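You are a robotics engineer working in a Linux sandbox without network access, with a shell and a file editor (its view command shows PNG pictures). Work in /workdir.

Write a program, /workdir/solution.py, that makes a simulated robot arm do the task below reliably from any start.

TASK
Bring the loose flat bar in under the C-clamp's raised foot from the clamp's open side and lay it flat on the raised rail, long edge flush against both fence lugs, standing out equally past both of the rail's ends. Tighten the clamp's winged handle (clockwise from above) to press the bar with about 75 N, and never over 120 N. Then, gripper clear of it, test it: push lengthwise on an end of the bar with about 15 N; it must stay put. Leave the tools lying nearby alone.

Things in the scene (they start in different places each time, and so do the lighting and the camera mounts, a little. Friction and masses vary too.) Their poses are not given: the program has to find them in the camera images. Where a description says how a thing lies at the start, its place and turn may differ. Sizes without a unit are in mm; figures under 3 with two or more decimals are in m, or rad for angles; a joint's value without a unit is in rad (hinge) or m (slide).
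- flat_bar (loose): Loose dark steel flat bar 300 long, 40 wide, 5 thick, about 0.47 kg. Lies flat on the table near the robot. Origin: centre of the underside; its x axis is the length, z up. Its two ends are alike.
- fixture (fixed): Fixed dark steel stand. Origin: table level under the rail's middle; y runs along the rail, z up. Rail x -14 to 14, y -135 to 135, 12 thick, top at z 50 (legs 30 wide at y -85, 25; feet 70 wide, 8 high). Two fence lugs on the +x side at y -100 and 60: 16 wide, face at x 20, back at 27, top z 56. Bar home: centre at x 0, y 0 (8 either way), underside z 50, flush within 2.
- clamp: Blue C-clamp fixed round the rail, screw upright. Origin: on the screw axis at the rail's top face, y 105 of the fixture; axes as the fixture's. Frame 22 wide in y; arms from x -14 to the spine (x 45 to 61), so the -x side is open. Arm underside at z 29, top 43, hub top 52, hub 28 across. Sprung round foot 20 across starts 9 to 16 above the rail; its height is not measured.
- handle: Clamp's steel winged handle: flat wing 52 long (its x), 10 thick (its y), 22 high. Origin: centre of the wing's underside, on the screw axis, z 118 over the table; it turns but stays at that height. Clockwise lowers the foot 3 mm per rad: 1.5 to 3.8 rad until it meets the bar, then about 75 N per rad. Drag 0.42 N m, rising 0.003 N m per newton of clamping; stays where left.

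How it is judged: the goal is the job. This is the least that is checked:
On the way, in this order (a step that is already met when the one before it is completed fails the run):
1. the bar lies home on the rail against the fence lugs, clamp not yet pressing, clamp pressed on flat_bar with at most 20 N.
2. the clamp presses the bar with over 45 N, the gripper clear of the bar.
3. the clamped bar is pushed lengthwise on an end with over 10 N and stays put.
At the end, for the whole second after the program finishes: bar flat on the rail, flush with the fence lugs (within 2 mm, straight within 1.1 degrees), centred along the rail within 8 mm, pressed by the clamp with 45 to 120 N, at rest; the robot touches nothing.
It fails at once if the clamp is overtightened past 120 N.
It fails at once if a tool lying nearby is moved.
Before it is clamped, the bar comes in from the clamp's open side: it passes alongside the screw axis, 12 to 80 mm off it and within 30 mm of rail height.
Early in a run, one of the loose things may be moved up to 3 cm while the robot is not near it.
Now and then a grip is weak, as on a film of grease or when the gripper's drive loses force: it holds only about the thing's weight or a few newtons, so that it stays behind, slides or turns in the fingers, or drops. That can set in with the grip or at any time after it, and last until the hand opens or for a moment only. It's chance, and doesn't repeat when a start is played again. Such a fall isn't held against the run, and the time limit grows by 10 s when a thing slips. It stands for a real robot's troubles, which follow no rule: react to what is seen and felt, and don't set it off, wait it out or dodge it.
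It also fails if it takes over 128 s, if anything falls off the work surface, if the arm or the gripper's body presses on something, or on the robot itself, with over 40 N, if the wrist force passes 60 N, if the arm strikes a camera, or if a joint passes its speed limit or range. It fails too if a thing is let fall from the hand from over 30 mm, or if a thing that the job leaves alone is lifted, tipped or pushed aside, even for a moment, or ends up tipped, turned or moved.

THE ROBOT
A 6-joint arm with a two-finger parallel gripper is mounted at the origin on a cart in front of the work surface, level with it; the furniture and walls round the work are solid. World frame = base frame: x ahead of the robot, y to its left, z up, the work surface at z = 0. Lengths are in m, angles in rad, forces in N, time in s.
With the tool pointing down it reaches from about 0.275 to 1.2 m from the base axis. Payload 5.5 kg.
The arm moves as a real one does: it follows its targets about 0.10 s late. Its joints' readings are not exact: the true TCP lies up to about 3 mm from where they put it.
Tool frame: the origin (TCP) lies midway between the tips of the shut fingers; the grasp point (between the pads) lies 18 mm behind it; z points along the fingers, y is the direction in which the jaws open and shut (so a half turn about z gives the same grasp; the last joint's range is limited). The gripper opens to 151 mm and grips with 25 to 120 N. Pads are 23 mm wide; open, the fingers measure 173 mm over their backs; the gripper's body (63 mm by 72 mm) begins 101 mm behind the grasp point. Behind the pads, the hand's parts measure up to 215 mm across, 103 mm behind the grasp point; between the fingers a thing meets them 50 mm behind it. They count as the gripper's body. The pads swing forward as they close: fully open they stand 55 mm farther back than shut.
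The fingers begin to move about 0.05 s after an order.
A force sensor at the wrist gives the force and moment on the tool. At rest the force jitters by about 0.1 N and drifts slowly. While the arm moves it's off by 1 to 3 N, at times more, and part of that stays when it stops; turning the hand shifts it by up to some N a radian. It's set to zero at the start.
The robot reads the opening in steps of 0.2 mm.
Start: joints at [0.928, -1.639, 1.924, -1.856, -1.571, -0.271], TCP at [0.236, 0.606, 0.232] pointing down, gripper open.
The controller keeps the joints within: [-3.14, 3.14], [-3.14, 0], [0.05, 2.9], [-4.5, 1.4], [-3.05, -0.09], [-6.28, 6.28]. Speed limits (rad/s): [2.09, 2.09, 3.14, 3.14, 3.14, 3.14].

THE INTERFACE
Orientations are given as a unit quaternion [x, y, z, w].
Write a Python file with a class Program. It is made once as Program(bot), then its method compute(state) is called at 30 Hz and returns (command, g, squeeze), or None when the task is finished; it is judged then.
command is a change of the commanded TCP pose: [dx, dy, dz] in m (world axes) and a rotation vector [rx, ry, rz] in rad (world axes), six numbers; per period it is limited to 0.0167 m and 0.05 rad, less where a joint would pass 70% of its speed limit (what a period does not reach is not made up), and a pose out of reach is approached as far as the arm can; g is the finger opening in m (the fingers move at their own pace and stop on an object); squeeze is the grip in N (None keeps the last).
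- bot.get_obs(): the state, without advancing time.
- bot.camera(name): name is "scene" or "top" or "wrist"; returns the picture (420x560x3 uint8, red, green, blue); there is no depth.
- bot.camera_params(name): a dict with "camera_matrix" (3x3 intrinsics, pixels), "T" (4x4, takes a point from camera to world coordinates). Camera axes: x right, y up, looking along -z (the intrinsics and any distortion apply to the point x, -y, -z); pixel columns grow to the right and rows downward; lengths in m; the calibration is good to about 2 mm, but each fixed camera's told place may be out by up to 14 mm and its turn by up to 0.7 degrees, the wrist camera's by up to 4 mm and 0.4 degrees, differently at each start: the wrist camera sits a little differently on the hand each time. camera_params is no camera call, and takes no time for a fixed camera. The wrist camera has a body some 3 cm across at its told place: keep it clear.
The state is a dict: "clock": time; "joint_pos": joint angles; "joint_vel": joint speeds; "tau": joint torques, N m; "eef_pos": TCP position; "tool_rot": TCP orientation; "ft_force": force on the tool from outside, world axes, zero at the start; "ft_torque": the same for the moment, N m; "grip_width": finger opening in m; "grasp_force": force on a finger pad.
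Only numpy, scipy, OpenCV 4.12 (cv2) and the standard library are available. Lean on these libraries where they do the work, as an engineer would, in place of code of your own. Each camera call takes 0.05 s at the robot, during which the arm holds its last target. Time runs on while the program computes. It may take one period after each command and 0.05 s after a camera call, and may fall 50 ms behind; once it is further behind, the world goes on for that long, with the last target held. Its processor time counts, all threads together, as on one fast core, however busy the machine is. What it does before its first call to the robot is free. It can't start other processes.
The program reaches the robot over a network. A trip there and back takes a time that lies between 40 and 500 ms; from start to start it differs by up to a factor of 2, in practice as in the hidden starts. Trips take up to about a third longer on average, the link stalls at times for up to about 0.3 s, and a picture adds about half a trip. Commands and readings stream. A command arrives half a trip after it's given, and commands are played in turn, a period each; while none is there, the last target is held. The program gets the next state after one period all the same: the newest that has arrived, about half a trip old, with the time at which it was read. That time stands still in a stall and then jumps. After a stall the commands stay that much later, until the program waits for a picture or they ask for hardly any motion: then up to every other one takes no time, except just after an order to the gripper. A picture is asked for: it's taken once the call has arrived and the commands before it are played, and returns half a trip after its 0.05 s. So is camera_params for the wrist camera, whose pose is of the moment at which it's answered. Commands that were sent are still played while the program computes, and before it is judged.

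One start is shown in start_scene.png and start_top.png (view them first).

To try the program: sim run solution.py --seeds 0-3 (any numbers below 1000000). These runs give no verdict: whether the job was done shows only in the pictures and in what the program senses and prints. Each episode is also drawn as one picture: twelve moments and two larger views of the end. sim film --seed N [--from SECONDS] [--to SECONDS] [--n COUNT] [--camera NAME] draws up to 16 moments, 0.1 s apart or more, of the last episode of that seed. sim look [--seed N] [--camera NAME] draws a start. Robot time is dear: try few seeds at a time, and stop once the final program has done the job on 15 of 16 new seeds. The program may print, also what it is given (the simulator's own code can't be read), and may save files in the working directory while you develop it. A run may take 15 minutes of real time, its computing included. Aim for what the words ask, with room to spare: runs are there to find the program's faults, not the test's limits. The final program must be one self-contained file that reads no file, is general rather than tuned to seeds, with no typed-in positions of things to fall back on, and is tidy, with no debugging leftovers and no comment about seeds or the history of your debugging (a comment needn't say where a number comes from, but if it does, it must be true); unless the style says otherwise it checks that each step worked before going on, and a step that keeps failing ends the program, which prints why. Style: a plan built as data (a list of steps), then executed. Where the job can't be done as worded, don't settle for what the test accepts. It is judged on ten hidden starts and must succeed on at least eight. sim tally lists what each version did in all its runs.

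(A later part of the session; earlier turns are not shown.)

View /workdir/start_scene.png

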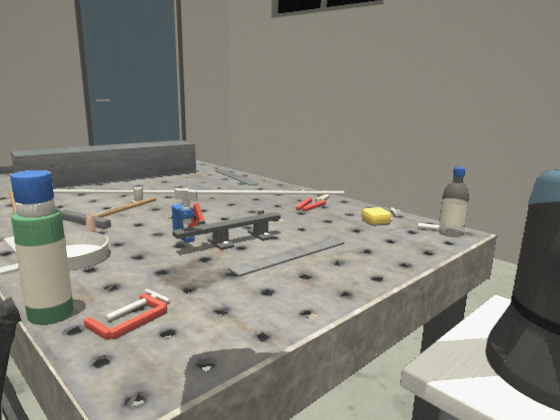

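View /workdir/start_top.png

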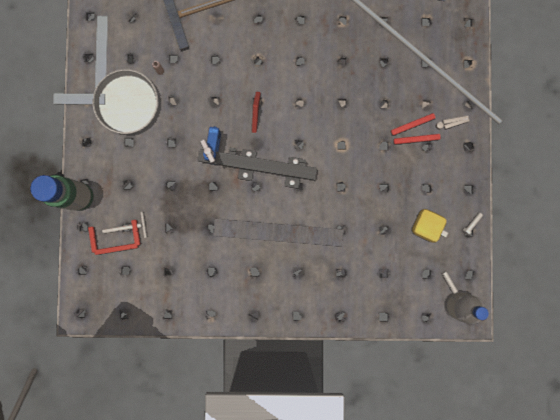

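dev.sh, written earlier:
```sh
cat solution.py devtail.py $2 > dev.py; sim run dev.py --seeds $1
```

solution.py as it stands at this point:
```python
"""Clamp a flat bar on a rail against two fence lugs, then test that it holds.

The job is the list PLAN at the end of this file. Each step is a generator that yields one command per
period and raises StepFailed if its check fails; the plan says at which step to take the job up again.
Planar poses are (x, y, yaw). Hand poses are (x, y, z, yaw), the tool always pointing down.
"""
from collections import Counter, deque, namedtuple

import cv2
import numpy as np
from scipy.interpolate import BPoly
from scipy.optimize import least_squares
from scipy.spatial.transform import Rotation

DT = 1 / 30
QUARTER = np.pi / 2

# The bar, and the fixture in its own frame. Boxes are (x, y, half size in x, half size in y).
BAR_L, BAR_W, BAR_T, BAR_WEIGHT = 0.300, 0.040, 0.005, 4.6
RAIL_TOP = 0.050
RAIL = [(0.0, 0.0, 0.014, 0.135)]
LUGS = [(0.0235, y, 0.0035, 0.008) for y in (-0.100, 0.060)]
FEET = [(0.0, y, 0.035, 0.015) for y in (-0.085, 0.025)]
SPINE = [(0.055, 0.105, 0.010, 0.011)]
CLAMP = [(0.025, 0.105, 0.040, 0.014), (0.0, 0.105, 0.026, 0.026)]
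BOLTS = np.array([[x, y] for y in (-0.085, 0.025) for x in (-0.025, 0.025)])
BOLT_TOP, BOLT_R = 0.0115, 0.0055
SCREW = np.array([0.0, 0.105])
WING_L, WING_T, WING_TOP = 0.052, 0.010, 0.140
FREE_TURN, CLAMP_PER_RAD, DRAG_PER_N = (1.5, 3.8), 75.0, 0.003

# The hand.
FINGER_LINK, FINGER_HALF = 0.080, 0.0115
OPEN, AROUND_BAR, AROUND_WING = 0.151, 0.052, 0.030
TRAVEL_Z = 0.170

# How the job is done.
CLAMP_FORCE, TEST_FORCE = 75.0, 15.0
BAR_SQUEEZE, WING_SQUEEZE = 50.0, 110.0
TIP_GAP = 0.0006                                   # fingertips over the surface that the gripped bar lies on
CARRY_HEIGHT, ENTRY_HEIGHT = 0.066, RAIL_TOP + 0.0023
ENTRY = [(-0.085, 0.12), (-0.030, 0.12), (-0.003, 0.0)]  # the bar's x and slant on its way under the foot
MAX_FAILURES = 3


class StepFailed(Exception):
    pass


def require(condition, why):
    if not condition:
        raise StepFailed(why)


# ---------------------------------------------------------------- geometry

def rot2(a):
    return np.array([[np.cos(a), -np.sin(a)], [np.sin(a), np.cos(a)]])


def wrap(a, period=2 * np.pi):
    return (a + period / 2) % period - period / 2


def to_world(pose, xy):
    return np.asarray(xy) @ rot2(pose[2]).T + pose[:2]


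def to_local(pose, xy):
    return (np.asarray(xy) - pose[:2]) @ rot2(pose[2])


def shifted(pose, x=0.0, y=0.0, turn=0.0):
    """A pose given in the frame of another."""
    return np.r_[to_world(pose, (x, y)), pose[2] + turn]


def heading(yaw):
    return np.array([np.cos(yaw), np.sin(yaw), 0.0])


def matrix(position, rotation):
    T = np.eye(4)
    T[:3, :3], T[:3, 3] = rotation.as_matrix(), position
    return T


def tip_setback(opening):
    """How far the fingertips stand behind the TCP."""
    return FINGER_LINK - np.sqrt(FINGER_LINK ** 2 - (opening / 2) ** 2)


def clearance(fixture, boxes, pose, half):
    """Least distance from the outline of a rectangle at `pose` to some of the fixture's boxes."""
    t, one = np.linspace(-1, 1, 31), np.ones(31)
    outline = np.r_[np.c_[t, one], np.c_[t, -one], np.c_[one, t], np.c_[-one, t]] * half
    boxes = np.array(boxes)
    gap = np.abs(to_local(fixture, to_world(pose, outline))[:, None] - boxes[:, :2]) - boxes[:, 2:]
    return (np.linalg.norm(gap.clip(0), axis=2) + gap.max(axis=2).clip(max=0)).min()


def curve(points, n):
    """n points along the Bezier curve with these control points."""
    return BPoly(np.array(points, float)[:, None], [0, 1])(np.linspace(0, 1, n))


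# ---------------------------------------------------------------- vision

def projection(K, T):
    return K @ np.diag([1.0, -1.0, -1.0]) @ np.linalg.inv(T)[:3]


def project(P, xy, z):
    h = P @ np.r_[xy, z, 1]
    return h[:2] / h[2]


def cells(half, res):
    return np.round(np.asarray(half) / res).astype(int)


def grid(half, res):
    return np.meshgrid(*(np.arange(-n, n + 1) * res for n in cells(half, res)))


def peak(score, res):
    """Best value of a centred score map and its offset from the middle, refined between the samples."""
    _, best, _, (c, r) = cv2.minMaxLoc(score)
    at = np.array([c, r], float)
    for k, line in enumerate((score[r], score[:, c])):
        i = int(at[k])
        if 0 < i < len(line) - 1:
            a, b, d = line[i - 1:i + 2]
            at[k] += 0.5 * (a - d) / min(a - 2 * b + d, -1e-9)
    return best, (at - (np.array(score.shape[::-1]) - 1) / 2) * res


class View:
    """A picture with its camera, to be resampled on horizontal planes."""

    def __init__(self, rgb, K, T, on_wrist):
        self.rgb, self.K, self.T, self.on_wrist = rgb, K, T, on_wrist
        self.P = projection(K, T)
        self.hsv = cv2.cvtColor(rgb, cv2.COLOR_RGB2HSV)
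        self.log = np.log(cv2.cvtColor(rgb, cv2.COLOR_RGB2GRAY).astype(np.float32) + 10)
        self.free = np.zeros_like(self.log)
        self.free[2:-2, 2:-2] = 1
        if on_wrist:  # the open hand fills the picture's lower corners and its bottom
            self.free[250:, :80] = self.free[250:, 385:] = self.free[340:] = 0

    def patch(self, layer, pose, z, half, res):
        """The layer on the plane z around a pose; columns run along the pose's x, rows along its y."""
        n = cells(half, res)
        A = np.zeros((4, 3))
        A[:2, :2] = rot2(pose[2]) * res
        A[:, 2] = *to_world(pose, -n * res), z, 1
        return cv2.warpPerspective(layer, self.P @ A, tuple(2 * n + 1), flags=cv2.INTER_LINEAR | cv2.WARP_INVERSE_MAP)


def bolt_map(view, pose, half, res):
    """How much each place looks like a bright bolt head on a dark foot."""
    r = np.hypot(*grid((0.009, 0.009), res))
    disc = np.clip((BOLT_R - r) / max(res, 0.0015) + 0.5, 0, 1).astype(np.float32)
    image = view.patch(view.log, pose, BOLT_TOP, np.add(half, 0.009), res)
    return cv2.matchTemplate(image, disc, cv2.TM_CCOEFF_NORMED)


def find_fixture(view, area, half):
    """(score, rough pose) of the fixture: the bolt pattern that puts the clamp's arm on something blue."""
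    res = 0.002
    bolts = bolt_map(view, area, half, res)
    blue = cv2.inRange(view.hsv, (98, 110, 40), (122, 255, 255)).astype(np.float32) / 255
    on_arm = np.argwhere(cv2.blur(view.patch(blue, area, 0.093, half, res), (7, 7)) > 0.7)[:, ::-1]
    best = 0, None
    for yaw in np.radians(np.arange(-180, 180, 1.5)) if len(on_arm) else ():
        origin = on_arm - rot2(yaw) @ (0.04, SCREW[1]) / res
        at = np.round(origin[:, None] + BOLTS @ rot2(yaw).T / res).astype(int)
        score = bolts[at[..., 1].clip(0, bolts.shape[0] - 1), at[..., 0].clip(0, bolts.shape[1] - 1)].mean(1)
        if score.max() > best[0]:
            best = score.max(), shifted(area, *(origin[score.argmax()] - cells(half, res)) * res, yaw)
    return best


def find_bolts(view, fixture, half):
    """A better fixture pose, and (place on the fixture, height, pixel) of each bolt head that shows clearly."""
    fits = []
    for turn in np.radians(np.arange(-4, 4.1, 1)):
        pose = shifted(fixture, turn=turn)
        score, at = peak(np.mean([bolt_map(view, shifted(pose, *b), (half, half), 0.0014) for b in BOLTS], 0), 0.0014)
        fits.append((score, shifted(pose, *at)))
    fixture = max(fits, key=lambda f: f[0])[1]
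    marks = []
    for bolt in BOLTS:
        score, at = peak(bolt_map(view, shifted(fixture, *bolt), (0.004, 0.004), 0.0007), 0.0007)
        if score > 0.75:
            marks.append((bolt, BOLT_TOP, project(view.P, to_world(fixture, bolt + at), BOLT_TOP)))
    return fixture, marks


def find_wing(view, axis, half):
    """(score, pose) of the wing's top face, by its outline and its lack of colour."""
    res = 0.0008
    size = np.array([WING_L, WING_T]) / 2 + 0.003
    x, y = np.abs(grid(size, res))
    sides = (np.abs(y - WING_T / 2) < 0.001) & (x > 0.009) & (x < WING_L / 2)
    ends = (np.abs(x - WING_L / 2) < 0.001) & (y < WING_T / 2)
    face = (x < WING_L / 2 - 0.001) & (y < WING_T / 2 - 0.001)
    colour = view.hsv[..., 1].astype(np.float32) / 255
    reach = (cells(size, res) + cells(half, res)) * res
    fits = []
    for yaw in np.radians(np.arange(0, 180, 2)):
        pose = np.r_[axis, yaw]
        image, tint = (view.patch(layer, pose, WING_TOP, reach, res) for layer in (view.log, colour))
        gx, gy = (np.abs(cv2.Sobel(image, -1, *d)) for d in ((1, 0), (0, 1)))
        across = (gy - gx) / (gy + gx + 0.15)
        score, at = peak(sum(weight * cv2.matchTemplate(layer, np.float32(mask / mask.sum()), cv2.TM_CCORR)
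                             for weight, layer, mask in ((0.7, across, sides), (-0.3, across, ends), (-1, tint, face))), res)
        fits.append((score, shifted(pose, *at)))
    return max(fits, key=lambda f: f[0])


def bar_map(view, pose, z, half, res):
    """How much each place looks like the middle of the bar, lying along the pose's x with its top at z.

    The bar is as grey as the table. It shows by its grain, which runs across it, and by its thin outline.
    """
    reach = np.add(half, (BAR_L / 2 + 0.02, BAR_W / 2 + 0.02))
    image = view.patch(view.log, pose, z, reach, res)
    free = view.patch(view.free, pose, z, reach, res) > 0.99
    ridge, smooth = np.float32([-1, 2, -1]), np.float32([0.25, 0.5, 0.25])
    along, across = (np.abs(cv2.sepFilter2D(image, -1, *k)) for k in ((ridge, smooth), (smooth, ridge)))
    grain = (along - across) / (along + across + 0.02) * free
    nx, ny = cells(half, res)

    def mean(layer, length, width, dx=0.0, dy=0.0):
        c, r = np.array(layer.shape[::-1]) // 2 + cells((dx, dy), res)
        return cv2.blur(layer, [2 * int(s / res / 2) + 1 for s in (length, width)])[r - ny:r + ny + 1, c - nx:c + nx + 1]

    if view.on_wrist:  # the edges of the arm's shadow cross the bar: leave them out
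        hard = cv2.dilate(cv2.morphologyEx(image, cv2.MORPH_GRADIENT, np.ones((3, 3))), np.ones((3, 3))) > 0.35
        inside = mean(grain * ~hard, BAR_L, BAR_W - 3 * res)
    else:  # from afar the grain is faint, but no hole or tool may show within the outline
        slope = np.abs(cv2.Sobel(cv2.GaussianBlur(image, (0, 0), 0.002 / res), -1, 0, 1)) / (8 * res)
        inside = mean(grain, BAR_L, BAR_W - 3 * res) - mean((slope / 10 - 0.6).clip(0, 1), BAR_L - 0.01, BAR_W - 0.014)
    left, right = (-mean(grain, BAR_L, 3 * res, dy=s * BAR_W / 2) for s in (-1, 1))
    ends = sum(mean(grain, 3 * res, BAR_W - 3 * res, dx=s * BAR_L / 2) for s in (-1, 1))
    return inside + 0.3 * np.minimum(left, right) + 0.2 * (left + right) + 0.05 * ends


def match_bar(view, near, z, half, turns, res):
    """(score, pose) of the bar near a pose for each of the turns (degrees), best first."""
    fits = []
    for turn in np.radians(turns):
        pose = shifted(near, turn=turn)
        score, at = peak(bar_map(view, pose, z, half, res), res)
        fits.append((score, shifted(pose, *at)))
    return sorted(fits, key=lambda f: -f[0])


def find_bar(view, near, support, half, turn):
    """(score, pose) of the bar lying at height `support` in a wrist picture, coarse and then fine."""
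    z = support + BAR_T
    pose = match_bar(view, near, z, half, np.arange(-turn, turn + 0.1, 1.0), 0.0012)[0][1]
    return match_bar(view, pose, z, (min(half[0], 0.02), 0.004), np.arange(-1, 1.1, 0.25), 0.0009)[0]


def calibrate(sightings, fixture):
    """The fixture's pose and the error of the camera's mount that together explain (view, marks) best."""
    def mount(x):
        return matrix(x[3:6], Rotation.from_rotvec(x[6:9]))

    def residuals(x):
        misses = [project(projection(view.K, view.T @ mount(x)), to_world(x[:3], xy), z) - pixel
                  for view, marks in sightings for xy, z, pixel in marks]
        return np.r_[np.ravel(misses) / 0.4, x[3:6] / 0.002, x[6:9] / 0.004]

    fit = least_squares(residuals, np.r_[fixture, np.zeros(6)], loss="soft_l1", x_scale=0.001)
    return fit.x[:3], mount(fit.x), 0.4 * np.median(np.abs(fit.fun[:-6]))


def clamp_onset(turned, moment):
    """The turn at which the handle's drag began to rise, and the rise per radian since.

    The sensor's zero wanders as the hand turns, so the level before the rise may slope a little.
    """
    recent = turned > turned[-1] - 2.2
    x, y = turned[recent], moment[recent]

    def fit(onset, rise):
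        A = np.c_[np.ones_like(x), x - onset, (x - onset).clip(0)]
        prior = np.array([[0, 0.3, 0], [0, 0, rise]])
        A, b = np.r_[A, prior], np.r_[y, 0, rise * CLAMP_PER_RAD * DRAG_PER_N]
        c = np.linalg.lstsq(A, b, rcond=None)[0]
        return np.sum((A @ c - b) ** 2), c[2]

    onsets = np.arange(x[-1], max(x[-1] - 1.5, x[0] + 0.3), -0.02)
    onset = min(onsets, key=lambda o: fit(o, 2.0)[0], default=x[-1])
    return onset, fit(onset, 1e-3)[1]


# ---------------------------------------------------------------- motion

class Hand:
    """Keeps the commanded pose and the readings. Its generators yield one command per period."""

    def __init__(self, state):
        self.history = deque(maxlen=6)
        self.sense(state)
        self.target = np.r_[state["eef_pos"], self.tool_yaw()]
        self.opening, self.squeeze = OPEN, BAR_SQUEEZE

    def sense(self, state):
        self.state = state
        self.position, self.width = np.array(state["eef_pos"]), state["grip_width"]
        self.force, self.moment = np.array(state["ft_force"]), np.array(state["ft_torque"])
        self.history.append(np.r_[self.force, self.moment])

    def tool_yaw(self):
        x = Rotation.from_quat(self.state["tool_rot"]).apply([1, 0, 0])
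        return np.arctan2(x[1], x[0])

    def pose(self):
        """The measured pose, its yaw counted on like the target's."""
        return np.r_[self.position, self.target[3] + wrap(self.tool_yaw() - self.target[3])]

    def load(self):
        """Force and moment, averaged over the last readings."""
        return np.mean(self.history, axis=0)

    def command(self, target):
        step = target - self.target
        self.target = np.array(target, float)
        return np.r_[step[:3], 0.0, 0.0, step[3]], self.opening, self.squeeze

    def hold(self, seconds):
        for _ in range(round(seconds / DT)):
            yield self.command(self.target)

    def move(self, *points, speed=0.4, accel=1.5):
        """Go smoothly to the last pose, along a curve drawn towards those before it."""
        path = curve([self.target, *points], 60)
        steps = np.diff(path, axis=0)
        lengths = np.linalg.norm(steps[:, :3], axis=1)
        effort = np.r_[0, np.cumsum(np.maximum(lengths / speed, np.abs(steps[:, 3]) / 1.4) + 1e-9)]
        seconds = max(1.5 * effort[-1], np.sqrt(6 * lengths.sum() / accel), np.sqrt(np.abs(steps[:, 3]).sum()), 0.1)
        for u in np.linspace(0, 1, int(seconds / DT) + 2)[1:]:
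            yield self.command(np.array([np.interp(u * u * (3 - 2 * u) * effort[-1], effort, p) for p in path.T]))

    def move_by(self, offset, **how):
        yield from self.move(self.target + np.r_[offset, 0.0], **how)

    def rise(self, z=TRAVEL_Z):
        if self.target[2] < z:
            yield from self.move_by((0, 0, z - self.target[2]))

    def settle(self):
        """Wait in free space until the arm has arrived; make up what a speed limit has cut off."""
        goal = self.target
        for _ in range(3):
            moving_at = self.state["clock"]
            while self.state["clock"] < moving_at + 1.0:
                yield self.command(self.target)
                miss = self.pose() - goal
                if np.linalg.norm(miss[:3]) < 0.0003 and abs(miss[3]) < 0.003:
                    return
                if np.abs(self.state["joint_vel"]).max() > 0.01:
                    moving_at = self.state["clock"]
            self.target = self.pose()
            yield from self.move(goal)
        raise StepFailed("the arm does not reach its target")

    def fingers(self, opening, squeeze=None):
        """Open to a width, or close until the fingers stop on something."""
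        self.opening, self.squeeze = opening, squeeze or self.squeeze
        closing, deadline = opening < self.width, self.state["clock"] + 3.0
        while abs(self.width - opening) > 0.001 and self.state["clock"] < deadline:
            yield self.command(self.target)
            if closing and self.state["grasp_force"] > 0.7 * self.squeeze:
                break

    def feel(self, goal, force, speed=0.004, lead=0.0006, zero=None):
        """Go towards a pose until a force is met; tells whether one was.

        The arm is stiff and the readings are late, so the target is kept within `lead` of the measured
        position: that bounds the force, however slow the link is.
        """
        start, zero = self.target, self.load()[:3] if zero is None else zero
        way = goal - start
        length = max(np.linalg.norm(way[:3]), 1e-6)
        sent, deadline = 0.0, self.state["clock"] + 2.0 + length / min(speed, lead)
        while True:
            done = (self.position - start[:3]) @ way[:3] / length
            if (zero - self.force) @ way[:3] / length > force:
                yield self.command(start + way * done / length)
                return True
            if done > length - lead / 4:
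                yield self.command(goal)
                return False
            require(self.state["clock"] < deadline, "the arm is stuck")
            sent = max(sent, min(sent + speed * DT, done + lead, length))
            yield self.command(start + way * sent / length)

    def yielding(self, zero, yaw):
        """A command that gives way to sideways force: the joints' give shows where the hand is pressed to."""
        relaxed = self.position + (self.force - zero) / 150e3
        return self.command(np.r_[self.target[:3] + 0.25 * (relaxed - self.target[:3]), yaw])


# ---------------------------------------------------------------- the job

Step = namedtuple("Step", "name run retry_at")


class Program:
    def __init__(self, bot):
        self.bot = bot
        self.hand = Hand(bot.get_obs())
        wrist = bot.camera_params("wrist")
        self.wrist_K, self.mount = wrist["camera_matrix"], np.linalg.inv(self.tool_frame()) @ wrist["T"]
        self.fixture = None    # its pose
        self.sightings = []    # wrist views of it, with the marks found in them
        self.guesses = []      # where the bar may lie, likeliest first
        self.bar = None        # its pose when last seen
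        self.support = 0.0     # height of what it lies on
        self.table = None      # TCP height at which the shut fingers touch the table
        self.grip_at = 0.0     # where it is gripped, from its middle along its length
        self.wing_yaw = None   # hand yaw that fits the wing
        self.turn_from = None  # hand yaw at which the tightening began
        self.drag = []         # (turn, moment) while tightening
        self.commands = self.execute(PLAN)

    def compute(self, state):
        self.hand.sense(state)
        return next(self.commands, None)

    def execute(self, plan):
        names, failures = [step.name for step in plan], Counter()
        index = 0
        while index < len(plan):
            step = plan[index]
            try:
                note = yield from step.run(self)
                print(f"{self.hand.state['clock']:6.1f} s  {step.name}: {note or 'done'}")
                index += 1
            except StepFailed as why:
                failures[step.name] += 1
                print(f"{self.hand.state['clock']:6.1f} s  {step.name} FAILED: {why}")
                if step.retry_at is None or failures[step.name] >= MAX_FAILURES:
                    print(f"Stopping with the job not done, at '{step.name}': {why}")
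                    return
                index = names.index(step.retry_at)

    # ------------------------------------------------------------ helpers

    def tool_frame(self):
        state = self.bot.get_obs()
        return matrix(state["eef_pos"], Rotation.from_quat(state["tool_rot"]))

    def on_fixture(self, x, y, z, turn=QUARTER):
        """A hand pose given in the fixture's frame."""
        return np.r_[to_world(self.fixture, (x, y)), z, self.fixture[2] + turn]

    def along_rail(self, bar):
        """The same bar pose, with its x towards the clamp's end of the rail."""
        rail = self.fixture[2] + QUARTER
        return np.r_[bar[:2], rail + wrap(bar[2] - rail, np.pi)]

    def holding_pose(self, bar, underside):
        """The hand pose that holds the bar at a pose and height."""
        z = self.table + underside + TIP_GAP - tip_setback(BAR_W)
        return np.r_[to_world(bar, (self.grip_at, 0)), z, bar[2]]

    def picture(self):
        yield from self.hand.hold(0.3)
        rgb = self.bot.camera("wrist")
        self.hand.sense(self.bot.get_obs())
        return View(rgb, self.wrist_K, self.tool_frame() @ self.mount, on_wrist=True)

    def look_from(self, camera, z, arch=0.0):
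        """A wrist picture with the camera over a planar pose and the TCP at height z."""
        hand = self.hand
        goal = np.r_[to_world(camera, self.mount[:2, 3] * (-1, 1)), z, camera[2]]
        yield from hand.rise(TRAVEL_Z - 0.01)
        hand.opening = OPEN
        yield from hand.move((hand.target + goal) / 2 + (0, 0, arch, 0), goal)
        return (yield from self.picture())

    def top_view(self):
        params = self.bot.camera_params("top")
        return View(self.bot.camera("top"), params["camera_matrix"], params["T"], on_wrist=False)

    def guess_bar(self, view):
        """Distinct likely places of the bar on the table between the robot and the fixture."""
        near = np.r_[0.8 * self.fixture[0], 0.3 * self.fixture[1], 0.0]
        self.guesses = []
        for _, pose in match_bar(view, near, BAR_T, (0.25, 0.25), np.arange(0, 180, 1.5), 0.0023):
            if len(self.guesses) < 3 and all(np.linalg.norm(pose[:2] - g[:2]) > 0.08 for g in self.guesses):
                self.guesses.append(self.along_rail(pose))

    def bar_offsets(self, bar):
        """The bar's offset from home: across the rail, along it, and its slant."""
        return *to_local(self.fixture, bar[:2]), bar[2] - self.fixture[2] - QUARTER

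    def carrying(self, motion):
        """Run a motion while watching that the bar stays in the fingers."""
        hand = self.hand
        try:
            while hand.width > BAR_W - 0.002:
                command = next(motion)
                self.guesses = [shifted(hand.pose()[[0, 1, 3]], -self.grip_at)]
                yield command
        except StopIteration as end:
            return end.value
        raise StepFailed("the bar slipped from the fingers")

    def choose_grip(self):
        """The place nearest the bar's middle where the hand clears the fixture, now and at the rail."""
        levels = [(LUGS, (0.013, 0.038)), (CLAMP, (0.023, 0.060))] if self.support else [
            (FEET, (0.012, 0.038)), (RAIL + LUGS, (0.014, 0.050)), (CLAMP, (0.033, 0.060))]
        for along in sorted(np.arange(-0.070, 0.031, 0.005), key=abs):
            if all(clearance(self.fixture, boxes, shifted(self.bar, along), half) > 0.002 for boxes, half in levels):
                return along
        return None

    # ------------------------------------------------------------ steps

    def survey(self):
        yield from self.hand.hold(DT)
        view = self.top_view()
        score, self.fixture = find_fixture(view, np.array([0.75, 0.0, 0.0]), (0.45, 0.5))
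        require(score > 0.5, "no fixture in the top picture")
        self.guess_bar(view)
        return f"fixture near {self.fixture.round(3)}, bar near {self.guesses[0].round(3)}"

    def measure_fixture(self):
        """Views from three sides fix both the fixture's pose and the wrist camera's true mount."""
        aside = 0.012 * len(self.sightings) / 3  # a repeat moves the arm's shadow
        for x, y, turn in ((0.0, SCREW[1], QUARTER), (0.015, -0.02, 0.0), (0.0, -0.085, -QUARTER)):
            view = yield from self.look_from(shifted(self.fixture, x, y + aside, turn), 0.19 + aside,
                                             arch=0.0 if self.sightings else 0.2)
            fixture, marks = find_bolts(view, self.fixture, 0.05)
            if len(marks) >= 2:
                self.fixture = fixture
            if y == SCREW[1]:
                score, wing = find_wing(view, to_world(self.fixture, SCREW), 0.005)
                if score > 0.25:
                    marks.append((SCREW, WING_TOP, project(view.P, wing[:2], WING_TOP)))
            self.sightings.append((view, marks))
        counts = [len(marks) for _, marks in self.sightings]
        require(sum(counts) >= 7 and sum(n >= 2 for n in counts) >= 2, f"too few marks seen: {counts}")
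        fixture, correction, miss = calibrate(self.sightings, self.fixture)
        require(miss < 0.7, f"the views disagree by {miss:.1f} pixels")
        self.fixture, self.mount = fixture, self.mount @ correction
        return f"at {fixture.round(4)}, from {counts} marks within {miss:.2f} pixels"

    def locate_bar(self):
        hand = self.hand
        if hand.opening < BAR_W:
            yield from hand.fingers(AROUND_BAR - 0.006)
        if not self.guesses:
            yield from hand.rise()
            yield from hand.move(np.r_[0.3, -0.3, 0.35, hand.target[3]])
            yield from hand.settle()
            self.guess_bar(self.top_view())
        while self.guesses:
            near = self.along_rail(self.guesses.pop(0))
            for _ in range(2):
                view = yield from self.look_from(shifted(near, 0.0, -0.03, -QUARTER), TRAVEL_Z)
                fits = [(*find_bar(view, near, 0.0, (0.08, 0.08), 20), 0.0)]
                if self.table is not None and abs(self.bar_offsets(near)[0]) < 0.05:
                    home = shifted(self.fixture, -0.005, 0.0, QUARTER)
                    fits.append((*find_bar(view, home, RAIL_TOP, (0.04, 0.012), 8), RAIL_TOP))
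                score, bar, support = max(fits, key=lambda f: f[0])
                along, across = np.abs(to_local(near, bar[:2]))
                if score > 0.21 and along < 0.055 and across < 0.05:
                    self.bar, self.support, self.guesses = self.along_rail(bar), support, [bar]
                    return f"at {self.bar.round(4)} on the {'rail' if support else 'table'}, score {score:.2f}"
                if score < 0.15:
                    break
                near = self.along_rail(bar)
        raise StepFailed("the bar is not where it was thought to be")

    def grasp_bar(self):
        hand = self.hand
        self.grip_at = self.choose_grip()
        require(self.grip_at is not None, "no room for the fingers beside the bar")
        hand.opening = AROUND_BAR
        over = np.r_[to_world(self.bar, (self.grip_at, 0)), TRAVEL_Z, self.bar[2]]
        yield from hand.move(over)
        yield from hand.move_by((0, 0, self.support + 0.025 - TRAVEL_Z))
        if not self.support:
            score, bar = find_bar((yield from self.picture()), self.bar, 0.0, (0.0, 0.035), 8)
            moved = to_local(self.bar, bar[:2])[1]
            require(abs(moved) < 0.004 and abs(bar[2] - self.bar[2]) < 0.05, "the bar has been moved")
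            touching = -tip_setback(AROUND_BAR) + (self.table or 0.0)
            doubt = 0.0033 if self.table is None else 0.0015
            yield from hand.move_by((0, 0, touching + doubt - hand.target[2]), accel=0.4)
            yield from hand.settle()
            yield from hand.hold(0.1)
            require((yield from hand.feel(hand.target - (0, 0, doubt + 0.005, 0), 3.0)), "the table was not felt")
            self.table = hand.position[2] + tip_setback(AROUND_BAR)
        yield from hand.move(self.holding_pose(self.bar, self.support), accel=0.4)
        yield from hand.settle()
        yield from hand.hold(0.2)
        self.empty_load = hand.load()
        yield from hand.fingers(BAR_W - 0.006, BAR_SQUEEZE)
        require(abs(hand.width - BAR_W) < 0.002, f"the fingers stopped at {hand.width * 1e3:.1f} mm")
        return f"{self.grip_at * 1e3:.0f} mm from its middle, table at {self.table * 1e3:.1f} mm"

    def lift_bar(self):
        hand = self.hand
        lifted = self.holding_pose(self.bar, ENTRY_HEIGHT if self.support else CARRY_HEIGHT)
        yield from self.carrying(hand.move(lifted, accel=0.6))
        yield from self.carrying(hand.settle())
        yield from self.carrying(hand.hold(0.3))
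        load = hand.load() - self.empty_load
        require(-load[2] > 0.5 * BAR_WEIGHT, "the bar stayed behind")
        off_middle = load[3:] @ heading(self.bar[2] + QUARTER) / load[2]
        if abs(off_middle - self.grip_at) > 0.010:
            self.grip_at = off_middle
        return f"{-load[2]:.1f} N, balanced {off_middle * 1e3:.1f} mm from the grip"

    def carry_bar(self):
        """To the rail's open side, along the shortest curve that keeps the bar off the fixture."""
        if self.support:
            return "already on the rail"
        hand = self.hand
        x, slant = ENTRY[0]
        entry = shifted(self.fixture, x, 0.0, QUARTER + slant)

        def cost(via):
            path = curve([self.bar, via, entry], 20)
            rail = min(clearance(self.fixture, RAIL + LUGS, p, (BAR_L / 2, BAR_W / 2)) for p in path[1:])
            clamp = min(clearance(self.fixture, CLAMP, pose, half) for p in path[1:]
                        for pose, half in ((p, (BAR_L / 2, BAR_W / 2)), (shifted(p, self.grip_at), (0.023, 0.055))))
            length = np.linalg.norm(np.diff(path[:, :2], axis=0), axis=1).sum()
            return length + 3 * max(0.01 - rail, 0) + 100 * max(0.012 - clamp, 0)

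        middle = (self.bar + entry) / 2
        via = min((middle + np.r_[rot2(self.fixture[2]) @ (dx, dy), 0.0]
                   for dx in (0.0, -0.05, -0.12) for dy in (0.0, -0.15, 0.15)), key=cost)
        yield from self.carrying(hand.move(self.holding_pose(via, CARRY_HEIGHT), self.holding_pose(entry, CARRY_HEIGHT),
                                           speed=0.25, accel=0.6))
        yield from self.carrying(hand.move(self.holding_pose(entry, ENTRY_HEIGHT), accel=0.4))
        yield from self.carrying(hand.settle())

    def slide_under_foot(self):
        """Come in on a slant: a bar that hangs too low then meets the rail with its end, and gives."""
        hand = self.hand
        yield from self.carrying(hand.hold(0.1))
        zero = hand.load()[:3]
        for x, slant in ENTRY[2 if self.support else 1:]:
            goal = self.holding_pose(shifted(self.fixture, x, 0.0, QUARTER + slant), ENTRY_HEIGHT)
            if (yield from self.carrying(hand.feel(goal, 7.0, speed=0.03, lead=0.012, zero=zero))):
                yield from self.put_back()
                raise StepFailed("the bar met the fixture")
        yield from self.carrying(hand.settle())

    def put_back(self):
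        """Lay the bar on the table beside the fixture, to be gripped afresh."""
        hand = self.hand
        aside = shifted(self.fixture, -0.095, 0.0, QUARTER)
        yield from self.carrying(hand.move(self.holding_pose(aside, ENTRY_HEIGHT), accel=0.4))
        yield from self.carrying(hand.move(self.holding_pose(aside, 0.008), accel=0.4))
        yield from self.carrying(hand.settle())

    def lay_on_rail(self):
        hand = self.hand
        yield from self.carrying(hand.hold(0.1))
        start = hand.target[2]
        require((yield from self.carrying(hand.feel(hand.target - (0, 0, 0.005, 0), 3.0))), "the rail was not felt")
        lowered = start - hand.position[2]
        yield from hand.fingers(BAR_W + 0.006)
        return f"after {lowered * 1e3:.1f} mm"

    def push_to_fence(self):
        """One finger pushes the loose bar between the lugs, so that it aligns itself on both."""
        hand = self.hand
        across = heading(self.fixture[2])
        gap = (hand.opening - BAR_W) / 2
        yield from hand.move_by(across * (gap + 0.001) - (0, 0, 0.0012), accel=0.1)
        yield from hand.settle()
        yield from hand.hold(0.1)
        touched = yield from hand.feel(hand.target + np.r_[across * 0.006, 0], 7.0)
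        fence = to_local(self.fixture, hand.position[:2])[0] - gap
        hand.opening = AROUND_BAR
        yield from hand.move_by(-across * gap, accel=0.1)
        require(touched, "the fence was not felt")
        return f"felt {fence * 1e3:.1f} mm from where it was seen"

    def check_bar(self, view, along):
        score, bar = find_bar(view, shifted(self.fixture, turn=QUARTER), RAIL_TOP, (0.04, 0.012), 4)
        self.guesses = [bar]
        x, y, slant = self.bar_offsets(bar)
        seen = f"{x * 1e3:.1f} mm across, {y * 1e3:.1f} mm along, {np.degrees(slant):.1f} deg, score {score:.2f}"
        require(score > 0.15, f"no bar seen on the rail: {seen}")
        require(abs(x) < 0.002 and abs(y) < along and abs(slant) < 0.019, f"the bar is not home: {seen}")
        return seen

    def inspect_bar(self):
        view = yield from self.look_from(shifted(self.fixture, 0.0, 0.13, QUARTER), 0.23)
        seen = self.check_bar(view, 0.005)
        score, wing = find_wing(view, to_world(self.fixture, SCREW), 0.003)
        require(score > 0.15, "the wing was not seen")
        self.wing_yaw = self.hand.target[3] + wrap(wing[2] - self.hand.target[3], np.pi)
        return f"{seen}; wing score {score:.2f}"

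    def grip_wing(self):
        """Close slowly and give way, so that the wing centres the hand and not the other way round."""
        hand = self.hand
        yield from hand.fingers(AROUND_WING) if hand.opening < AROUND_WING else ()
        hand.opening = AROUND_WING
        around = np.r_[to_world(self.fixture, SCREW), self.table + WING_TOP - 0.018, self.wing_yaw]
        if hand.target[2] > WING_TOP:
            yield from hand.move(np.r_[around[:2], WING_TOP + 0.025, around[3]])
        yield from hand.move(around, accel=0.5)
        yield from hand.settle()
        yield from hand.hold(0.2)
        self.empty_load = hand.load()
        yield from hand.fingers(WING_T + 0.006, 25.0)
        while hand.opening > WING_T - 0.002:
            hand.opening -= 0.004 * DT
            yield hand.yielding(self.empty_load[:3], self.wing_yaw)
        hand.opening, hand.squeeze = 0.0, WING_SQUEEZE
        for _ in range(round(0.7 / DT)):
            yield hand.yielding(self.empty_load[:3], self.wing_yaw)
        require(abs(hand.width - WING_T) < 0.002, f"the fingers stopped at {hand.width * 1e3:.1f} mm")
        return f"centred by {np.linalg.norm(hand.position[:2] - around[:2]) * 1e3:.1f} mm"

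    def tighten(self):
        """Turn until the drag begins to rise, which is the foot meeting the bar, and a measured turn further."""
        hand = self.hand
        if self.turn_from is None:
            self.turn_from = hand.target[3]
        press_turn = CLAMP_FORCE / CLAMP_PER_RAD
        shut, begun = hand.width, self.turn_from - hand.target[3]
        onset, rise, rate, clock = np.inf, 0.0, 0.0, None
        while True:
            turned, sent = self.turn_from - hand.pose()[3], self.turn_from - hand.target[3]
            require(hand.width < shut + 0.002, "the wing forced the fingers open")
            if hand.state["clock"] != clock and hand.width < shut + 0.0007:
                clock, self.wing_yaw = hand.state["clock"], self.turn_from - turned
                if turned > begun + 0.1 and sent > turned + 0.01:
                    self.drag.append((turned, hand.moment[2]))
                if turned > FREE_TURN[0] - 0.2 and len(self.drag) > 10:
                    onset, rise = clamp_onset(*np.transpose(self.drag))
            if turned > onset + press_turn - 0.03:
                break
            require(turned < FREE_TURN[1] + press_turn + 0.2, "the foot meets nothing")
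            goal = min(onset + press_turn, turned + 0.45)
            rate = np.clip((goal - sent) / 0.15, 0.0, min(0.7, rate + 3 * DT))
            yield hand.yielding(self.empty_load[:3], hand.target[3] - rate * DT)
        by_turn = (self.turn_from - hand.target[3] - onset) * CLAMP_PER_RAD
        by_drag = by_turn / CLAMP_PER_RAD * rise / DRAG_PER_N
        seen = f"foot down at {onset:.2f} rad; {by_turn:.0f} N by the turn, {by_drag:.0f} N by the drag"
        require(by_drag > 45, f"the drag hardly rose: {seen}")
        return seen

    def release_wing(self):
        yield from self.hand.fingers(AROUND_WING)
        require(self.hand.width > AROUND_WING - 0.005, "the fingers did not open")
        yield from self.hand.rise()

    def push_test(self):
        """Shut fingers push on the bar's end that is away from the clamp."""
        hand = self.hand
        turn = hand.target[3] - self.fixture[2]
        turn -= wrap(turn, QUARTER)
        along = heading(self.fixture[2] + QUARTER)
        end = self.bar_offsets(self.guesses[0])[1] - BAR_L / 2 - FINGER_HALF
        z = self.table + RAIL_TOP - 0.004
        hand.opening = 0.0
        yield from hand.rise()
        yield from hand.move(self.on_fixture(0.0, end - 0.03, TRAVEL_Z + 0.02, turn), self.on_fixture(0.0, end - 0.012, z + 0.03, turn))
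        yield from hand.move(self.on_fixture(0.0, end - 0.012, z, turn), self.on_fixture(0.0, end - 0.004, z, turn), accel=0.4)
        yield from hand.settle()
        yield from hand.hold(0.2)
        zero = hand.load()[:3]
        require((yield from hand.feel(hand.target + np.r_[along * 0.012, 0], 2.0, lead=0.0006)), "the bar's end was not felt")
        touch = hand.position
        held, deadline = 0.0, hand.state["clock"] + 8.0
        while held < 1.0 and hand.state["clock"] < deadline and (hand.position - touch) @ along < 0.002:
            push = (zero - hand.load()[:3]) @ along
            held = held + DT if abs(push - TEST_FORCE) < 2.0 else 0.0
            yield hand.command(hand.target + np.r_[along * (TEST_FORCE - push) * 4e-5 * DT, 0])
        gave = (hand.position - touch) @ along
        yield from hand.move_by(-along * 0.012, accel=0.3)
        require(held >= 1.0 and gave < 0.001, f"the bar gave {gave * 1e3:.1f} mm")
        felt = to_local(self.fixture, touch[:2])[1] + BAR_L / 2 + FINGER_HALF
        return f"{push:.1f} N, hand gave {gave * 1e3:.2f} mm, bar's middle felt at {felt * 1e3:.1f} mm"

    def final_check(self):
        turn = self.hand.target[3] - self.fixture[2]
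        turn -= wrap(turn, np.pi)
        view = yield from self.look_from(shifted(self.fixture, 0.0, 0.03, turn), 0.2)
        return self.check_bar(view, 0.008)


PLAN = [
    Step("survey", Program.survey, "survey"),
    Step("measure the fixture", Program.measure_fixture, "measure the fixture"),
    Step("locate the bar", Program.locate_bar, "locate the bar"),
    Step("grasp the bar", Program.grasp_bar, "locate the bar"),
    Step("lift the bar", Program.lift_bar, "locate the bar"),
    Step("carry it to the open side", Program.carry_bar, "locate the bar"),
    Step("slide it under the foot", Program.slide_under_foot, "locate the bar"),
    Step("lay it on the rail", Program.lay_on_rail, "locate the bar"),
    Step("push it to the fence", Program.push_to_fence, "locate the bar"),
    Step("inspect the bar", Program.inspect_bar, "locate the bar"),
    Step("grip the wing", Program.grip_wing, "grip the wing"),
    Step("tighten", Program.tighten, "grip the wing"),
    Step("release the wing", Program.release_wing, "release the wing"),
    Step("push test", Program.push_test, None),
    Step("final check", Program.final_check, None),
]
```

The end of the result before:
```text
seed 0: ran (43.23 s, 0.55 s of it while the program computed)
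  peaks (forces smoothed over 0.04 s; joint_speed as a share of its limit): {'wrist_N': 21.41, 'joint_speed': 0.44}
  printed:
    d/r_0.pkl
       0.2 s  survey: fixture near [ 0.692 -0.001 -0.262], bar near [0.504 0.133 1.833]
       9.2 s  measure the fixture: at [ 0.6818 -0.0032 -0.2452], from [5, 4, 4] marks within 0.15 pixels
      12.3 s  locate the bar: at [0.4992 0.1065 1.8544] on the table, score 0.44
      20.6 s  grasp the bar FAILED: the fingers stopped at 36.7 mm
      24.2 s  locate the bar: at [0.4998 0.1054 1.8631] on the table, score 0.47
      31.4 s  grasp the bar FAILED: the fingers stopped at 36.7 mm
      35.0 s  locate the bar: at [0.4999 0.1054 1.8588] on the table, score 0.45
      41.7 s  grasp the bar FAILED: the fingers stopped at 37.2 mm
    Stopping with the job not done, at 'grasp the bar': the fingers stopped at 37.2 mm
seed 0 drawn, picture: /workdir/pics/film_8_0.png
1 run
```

```bash
cd /workdir; cat > lg.py <<'E'
import pickle,sys,numpy as np
np.set_printoptions(precision=2,suppress=True,linewidth=190)
V,L,X=pickle.load(open(f'd/r_{sys.argv[1]}.pkl','rb')); a,b,n=map(float,sys.argv[2:5])
for i,(tag,t,w,st) in enumerate(L):
    if a<=st['clock']<=b and i%n==0: print(f"{st['clock']:.2f} {tag[:10]:10}",np.r_[t[:3]*1e3,t[3]],st['eef_pos']*1e3,f"w {w*1e3:.1f} {st['grip_width']*1e3:.1f} gf {st['grasp_force']:.0f}",st['ft_force'],st['ft_torque'])
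E
python3 lg.py 0 15 21.5 3
```

```text
15.02 grasp the  [499.22 106.48  25.     1.85] [499.16 106.49  50.06] w 52.0 52.0 gf 0 [-2.76 -1.63 -2.75] [-0.01  0.07  0.02]
15.10 grasp the  [499.22 106.48  25.     1.85] [498.85 106.52  34.99] w 52.0 52.0 gf 0 [-2.2   1.03 -0.84] [ 0.    0.07 -0.01]
15.62 grasp the  [499.22 106.48  24.2    1.85] [499.22 106.48  24.99] w 52.0 52.0 gf 0 [-1.66 -0.35  0.22] [-0.02  0.08  0.01]
15.72 grasp the  [499.22 106.48  20.54   1.85] [499.22 106.48  25.  ] w 52.0 52.0 gf 0 [-1.8  -0.33  0.11] [-0.03  0.08 -0.01]
15.82 grasp the  [499.22 106.48  15.04   1.85] [499.22 106.49  25.  ] w 52.0 52.0 gf 0 [-1.79 -0.34  0.23] [-0.03  0.07 -0.01]
15.93 grasp the  [499.22 106.48   8.92   1.85] [499.25 106.48  24.87] w 52.0 52.0 gf 0 [-1.61 -0.17  0.08] [-0.02  0.08  0.01]
16.02 grasp the  [499.22 106.48   3.42   1.85] [499.36 106.47  23.46] w 52.0 52.0 gf 0 [-2.04 -0.43  0.65] [-0.02  0.08  0.  ]
16.12 grasp the  [499.22 106.48  -0.24   1.85] [499.39 106.47  19.14] w 52.0 52.0 gf 0 [-1.36 -0.21  0.08] [-0.01  0.08 -0.01]
16.23 grasp the  [499.22 106.48  -1.04   1.85] [499.3  106.48  12.96] w 52.0 52.0 gf 0 [-1.67 -0.39 -0.35] [-0.03  0.08  0.01]
16.32 grasp the  [499.22 106.48  -1.04   1.85] [499.24 106.49   8.  ] w 52.0 52.0 gf 0 [-1.48 -0.15 -0.09] [-0.02  0.07 -0.  ]
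16.40 grasp the  [499.22 106.48  -1.04   1.85] [499.18 106.49   3.63] w 52.0 52.0 gf 0 [-2.64 -0.78  0.21] [-0.02  0.09 -0.01]
16.52 grasp the  [499.22 106.48  -1.04   1.85] [499.06 106.49  -0.4 ] w 52.0 52.0 gf 0 [-1.73  0.23 -0.22] [-0.02  0.06  0.01]
16.63 grasp the  [499.22 106.48  -1.04   1.85] [499.13 106.49  -1.05] w 52.0 52.0 gf 0 [-1.63 -0.19  0.04] [-0.02  0.05 -0.01]
16.73 grasp the  [499.22 106.48  -1.31   1.85] [499.21 106.48  -1.05] w 52.0 52.0 gf 0 [-1.66  0.08  0.19] [-0.01  0.09  0.  ]
16.82 grasp the  [499.22 106.48  -1.64   1.85] [499.22 106.49  -1.04] w 52.0 52.0 gf 0 [-1.63 -0.12  0.12] [-0.01  0.08 -0.01]
16.93 grasp the  [499.22 106.48  -1.64   1.85] [499.23 106.48  -1.04] w 52.0 52.0 gf 0 [-1.62 -0.09  0.07] [-0.02  0.08  0.  ]
17.02 grasp the  [499.22 106.48  -1.68   1.85] [499.23 106.48  -1.08] w 52.0 52.0 gf 0 [-1.61 -0.04  0.17] [-0.01  0.06 -0.  ]
17.12 grasp the  [499.22 106.48  -1.99   1.85] [499.23 106.48  -1.4 ] w 52.0 52.0 gf 0 [-1.69 -0.04  0.41] [-0.01  0.08  0.01]
17.22 grasp the  [499.22 106.48  -2.21   1.85] [499.21 106.49  -1.61] w 52.0 52.0 gf 0 [-1.66 -0.1  -0.03] [-0.    0.08  0.  ]
17.32 grasp the  [499.22 106.48  -2.24   1.85] [499.22 106.48  -1.64] w 52.0 52.0 gf 0 [-1.76 -0.11 -0.12] [-0.02  0.08 -0.01]
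17.43 grasp the  [499.22 106.48  -2.38   1.85] [499.23 106.48  -1.78] w 52.0 52.0 gf 0 [-1.75 -0.22 -0.12] [ 0.    0.07 -0.02]
17.53 grasp the  [499.22 106.48  -2.66   1.85] [499.22 106.49  -2.06] w 52.0 52.0 gf 0 [-1.66 -0.12 -0.44] [-0.02  0.07 -0.01]
17.62 grasp the  [499.22 106.48  -2.8    1.85] [499.21 106.49  -2.2 ] w 52.0 52.0 gf 0 [-1.71 -0.18 -0.18] [-0.01  0.06 -0.01]
17.73 grasp the  [499.22 106.48  -2.87   1.85] [499.21 106.49  -2.27] w 52.0 52.0 gf 0 [-2.04 -0.13 -0.11] [-0.01  0.08 -0.  ]
17.82 grasp the  [499.22 106.48  -3.04   1.85] [499.23 106.49  -2.44] w 52.0 52.0 gf 0 [-1.63 -0.29  0.08] [-0.03  0.06 -0.  ]
17.93 grasp the  [499.22 106.48  -3.28   1.85] [499.21 106.49  -2.68] w 52.0 52.0 gf 0 [-1.84  0.01 -0.06] [-0.02  0.08  0.02]
18.01 grasp the  [499.22 106.48  -3.4    1.85] [499.22 106.48  -2.8 ] w 52.0 52.0 gf 0 [-1.87 -0.2   0.07] [-0.04  0.07 -0.01]
18.12 grasp the  [499.22 106.48  -3.52   1.85] [499.22 106.49  -2.92] w 52.0 52.0 gf 0 [-1.78 -0.11  0.01] [-0.    0.05  0.  ]
18.23 grasp the  [499.22 106.48  -3.7    1.85] [499.23 106.49  -3.1 ] w 52.0 52.0 gf 0 [-1.88 -0.49 -0.01] [-0.    0.06 -0.01]
18.32 grasp the  [499.22 106.48  -3.9    1.85] [499.22 106.48  -3.3 ] w 52.0 52.0 gf 0 [-1.66 -0.25  0.11] [-0.03  0.07 -0.  ]
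18.43 grasp the  [499.22 106.48  -4.04   1.85] [499.21 106.48  -3.44] w 52.0 52.0 gf 0 [-1.88 -0.25  0.08] [-0.02  0.08 -0.01]
18.52 grasp the  [499.22 106.48  -4.15   1.85] [499.23 106.48  -3.55] w 52.0 52.0 gf 0 [-1.78 -0.33  0.22] [-0.02  0.05 -0.  ]
18.62 grasp the  [499.22 106.48  -4.34   1.85] [499.23 106.49  -3.74] w 52.0 52.0 gf 0 [-1.86 -0.18  0.17] [-0.    0.07  0.01]
18.73 grasp the  [499.22 106.48  -4.52   1.85] [499.23 106.49  -3.92] w 52.0 52.0 gf 0 [-1.83 -0.13  0.07] [-0.03  0.08  0.01]
18.83 grasp the  [499.22 106.48  -4.65   1.85] [499.23 106.49  -4.05] w 52.0 52.0 gf 0 [-1.86  0.    0.11] [-0.    0.06  0.  ]
18.93 grasp the  [499.22 106.48  -4.8    1.85] [499.22 106.49  -4.2 ] w 52.0 52.0 gf 0 [-1.72 -0.29  0.05] [-0.02  0.07  0.  ]
19.02 grasp the  [499.22 106.48  -4.99   1.85] [499.22 106.49  -4.39] w 52.0 52.0 gf 0 [-1.73 -0.41 -0.1 ] [-0.03  0.06  0.01]
19.12 grasp the  [499.22 106.48  -5.14   1.85] [499.22 106.49  -4.54] w 52.0 52.0 gf 0 [-1.7  -0.28  0.22] [-0.03  0.08  0.01]
19.23 grasp the  [499.22 106.48  -5.29   1.85] [499.21 106.5   -4.69] w 52.0 52.0 gf 0 [-1.71 -0.25  0.28] [-0.02  0.07  0.  ]
19.32 grasp the  [499.22 106.48  -5.44   1.85] [499.22 106.49  -4.84] w 52.0 52.0 gf 0 [-1.68 -0.18 -0.08] [-0.02  0.09  0.01]
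19.43 grasp the  [499.22 106.48  -4.75   1.85] [499.28 106.48  -4.95] w 52.0 52.0 gf 4 [-4.7   0.45  7.2 ] [ 0.13  1.41 -0.05]
19.53 grasp the  [499.22 106.48  -3.16   1.85] [499.32 106.49  -4.98] w 52.0 52.0 gf 6 [-7.28  0.71 12.51] [ 0.23  2.57 -0.06]
19.62 grasp the  [499.22 106.48  -2.54   1.85] [499.36 106.48  -5.01] w 52.0 52.0 gf 9 [-9.61  1.15 17.89] [ 0.33  3.7  -0.1 ]
19.73 grasp the  [499.22 106.48  -2.54   1.85] [499.32 106.48  -4.92] w 52.0 52.0 gf 3 [-5.04  0.24  5.73] [ 0.08  1.5  -0.06]
19.82 grasp the  [499.22 106.48  -2.54   1.85] [499.2  106.5   -4.25] w 52.0 52.0 gf 0 [-1.99 -0.31 -0.31] [-0.02  0.08  0.01]
19.93 grasp the  [499.22 106.48  -2.54   1.85] [499.25 106.48  -2.97] w 52.0 52.0 gf 0 [-1.78 -0.3   0.45] [-0.01  0.07 -0.01]
20.02 grasp the  [499.22 106.48  -2.54   1.85] [499.29 106.48  -2.55] w 52.0 52.0 gf 0 [-1.85 -0.12  0.11] [-0.02  0.06  0.01]
20.12 grasp the  [499.22 106.48  -2.54   1.85] [499.24 106.48  -2.52] w 52.0 52.0 gf 0 [-1.84 -0.09  0.11] [-0.02  0.07  0.  ]
20.23 grasp the  [499.22 106.48  -2.54   1.85] [499.23 106.48  -2.53] w 34.0 52.0 gf 0 [-1.64 -0.15 -0.02] [-0.03  0.06 -0.  ]
20.33 grasp the  [499.22 106.48  -2.54   1.85] [499.23 106.48  -2.53] w 34.0 52.0 gf 0 [-1.72 -0.01  0.12] [0.   0.07 0.  ]
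20.42 grasp the  [499.22 106.48  -2.54   1.85] [499.23 106.49  -2.54] w 34.0 52.0 gf 0 [-1.76 -0.07  0.13] [-0.02  0.08 -0.  ]
20.52 grasp the  [499.22 106.48  -2.54   1.85] [499.22 106.49  -2.54] w 34.0 43.1 gf 0 [-1.58 -0.08 -0.01] [-0.02  0.04 -0.02]
20.62 locate the [499.22 106.48  -2.54   1.85] [499.98 106.41  -1.97] w 46.0 36.7 gf 51 [-2.02  0.53  9.05] [ 0.16  0.27 -0.03]
20.73 locate the [499.22 106.48  -2.54   1.85] [499.98 106.41  -1.96] w 46.0 36.7 gf 51 [-2.27  0.54  9.09] [ 0.15  0.33 -0.05]
20.82 locate the [499.22 106.48  -2.54   1.85] [499.71 106.43  -2.19] w 46.0 38.8 gf 19 [-2.14 -0.35  1.4 ] [-0.03 -0.03 -0.04]
20.92 locate the [499.22 106.48  -2.54   1.85] [499.48 106.45  -2.37] w 46.0 41.5 gf 0 [-2.18 -0.24 -0.32] [-0.02  0.09 -0.  ]
21.03 locate the [499.22 106.48   0.41   1.85] [499.22 106.49  -2.54] w 46.0 46.0 gf 0 [-1.78 -0.03  0.07] [-0.01  0.1   0.01]
21.13 locate the [499.22 106.48  14.36   1.85] [499.23 106.49  -2.53] w 46.0 46.0 gf 0 [-1.75 -0.05 -0.05] [-0.03  0.1   0.  ]
21.23 locate the [499.22 106.48  36.74   1.85] [499.22 106.5   -2.54] w 46.0 46.0 gf 0 [-1.59 -0.22 -0.06] [-0.01  0.08 -0.  ]
21.32 locate the [499.22 106.48  64.17   1.85] [499.08 106.49  -2.15] w 46.0 46.0 gf 0 [-1.64 -0.29 -1.18] [-0.03  0.07 -0.01]
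21.43 locate the [499.22 106.48  93.29   1.85] [498.7  106.53   4.06] w 46.0 46.0 gf 0 [-1.54  0.51 -2.06] [-0.01  0.09 -0.  ]
```

```bash
cd /workdir; python3 - <<'E'
s=open('solution.py').read()
def rep(a,b):
    global s
    assert s.count(a)==1,(a,s.count(a)); s=s.replace(a,b)
rep("TIP_GAP = 0.0006 ","BAR_HELD = (0.033, 0.042)                          # opening on the bar; the fingers flex as they squeeze\nTIP_GAP = 0.0007 ")
rep("RAIL_TOP + 0.0023","RAIL_TOP + 0.0026")
rep("np.linalg.norm(miss[:3]) < 0.0003 and abs(miss[3]) < 0.003:","np.linalg.norm(miss[:3]) < 0.001 and abs(miss[3]) < 0.004 and still:")
rep("""                miss = self.pose() - goal
""","""                miss, still = self.pose() - goal, np.abs(self.state["joint_vel"]).max() < 0.006
""")
rep("""                if np.abs(self.state["joint_vel"]).max() > 0.01:""","                if not still:")
rep("        way = goal - start\n","        way, origin = goal - start, self.position\n")
rep("(self.position - start[:3]) @ way","(self.position - origin) @ way")
rep("""        z = self.table + underside + TIP_GAP - tip_setback(BAR_W)
        return np.r_[to_world(bar, (self.grip_at, 0)), z, bar[2]]""","""        return np.r_[to_world(bar, (self.grip_at, 0)), self.grip_z + underside, bar[2]]""")
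rep("        self.wing_yaw = None ","        self.grip_z = None     # TCP height over the gripped bar's underside\n        self.empty_load = None  # force and moment just before a grip\n        self.wing_yaw = None ")
rep("while hand.width > BAR_W - 0.002:","while hand.width > BAR_HELD[0]:")
rep("""        yield from hand.move(self.holding_pose(self.bar, self.support), accel=0.4)
""","""        self.grip_z = self.table + TIP_GAP - tip_setback(BAR_W)
        yield from hand.move(self.holding_pose(self.bar, self.support), accel=0.4)
""")
rep("""        yield from hand.fingers(BAR_W - 0.006, BAR_SQUEEZE)
        require(abs(hand.width - BAR_W) < 0.002, f"the fingers stopped at {hand.width * 1e3:.1f} mm")
""","""        yield from hand.fingers(BAR_HELD[0] - 0.003, BAR_SQUEEZE)
        yield from hand.hold(0.1)
        require(BAR_HELD[0] < hand.width < BAR_HELD[1], f"the fingers stopped at {hand.width * 1e3:.1f} mm")
        self.grip_z = hand.position[2] - self.support
""")
rep("require(abs(hand.width - WING_T) < 0.002,","require(0.002 < hand.width < WING_T + 0.002,")
open('solution.py','w').write(s)
E
bash dev.sh 0
```

```text
seed 0: ran (65.95 s, 0.59 s of it while the program computed)
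  peaks (forces smoothed over 0.04 s; joint_speed as a share of its limit): {'wrist_N': 20.35, 'joint_speed': 0.44}
  printed:
    d/r_1.pkl
       0.2 s  survey: fixture near [ 0.692 -0.001 -0.262], bar near [0.504 0.133 1.833]
       9.3 s  measure the fixture: at [ 0.6818 -0.0032 -0.2454], from [5, 4, 4] marks within 0.16 pixels
      12.3 s  locate the bar: at [0.4993 0.1065 1.8544] on the table, score 0.44
      20.9 s  grasp the bar: 0 mm from its middle, table at -0.6 mm
      22.4 s  lift the bar: 5.1 N, balanced -2.3 mm from the grip
      24.5 s  carry it to the open side: done
      28.3 s  slide it under the foot: done
      30.3 s  lay it on the rail: after 2.0 mm
      33.9 s  push it to the fence: felt -0.3 mm from where it was seen
      35.8 s  inspect the bar: -0.4 mm across, -1.1 mm along, 0.0 deg, score 0.34; wing score 0.51
      41.0 s  grip the wing: centred by 0.2 mm
      45.9 s  tighten: foot down at 1.84 rad; 76 N by the turn, 123 N by the drag
      46.9 s  release the wing: done
      61.4 s  push test: 13.6 N, hand gave 0.40 mm, bar's middle felt at 0.4 mm
      64.5 s  final check: -0.4 mm across, -0.9 mm along, 0.0 deg, score 0.41
seed 0 drawn, picture: /workdir/pics/film_9_0.png
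1 run
```

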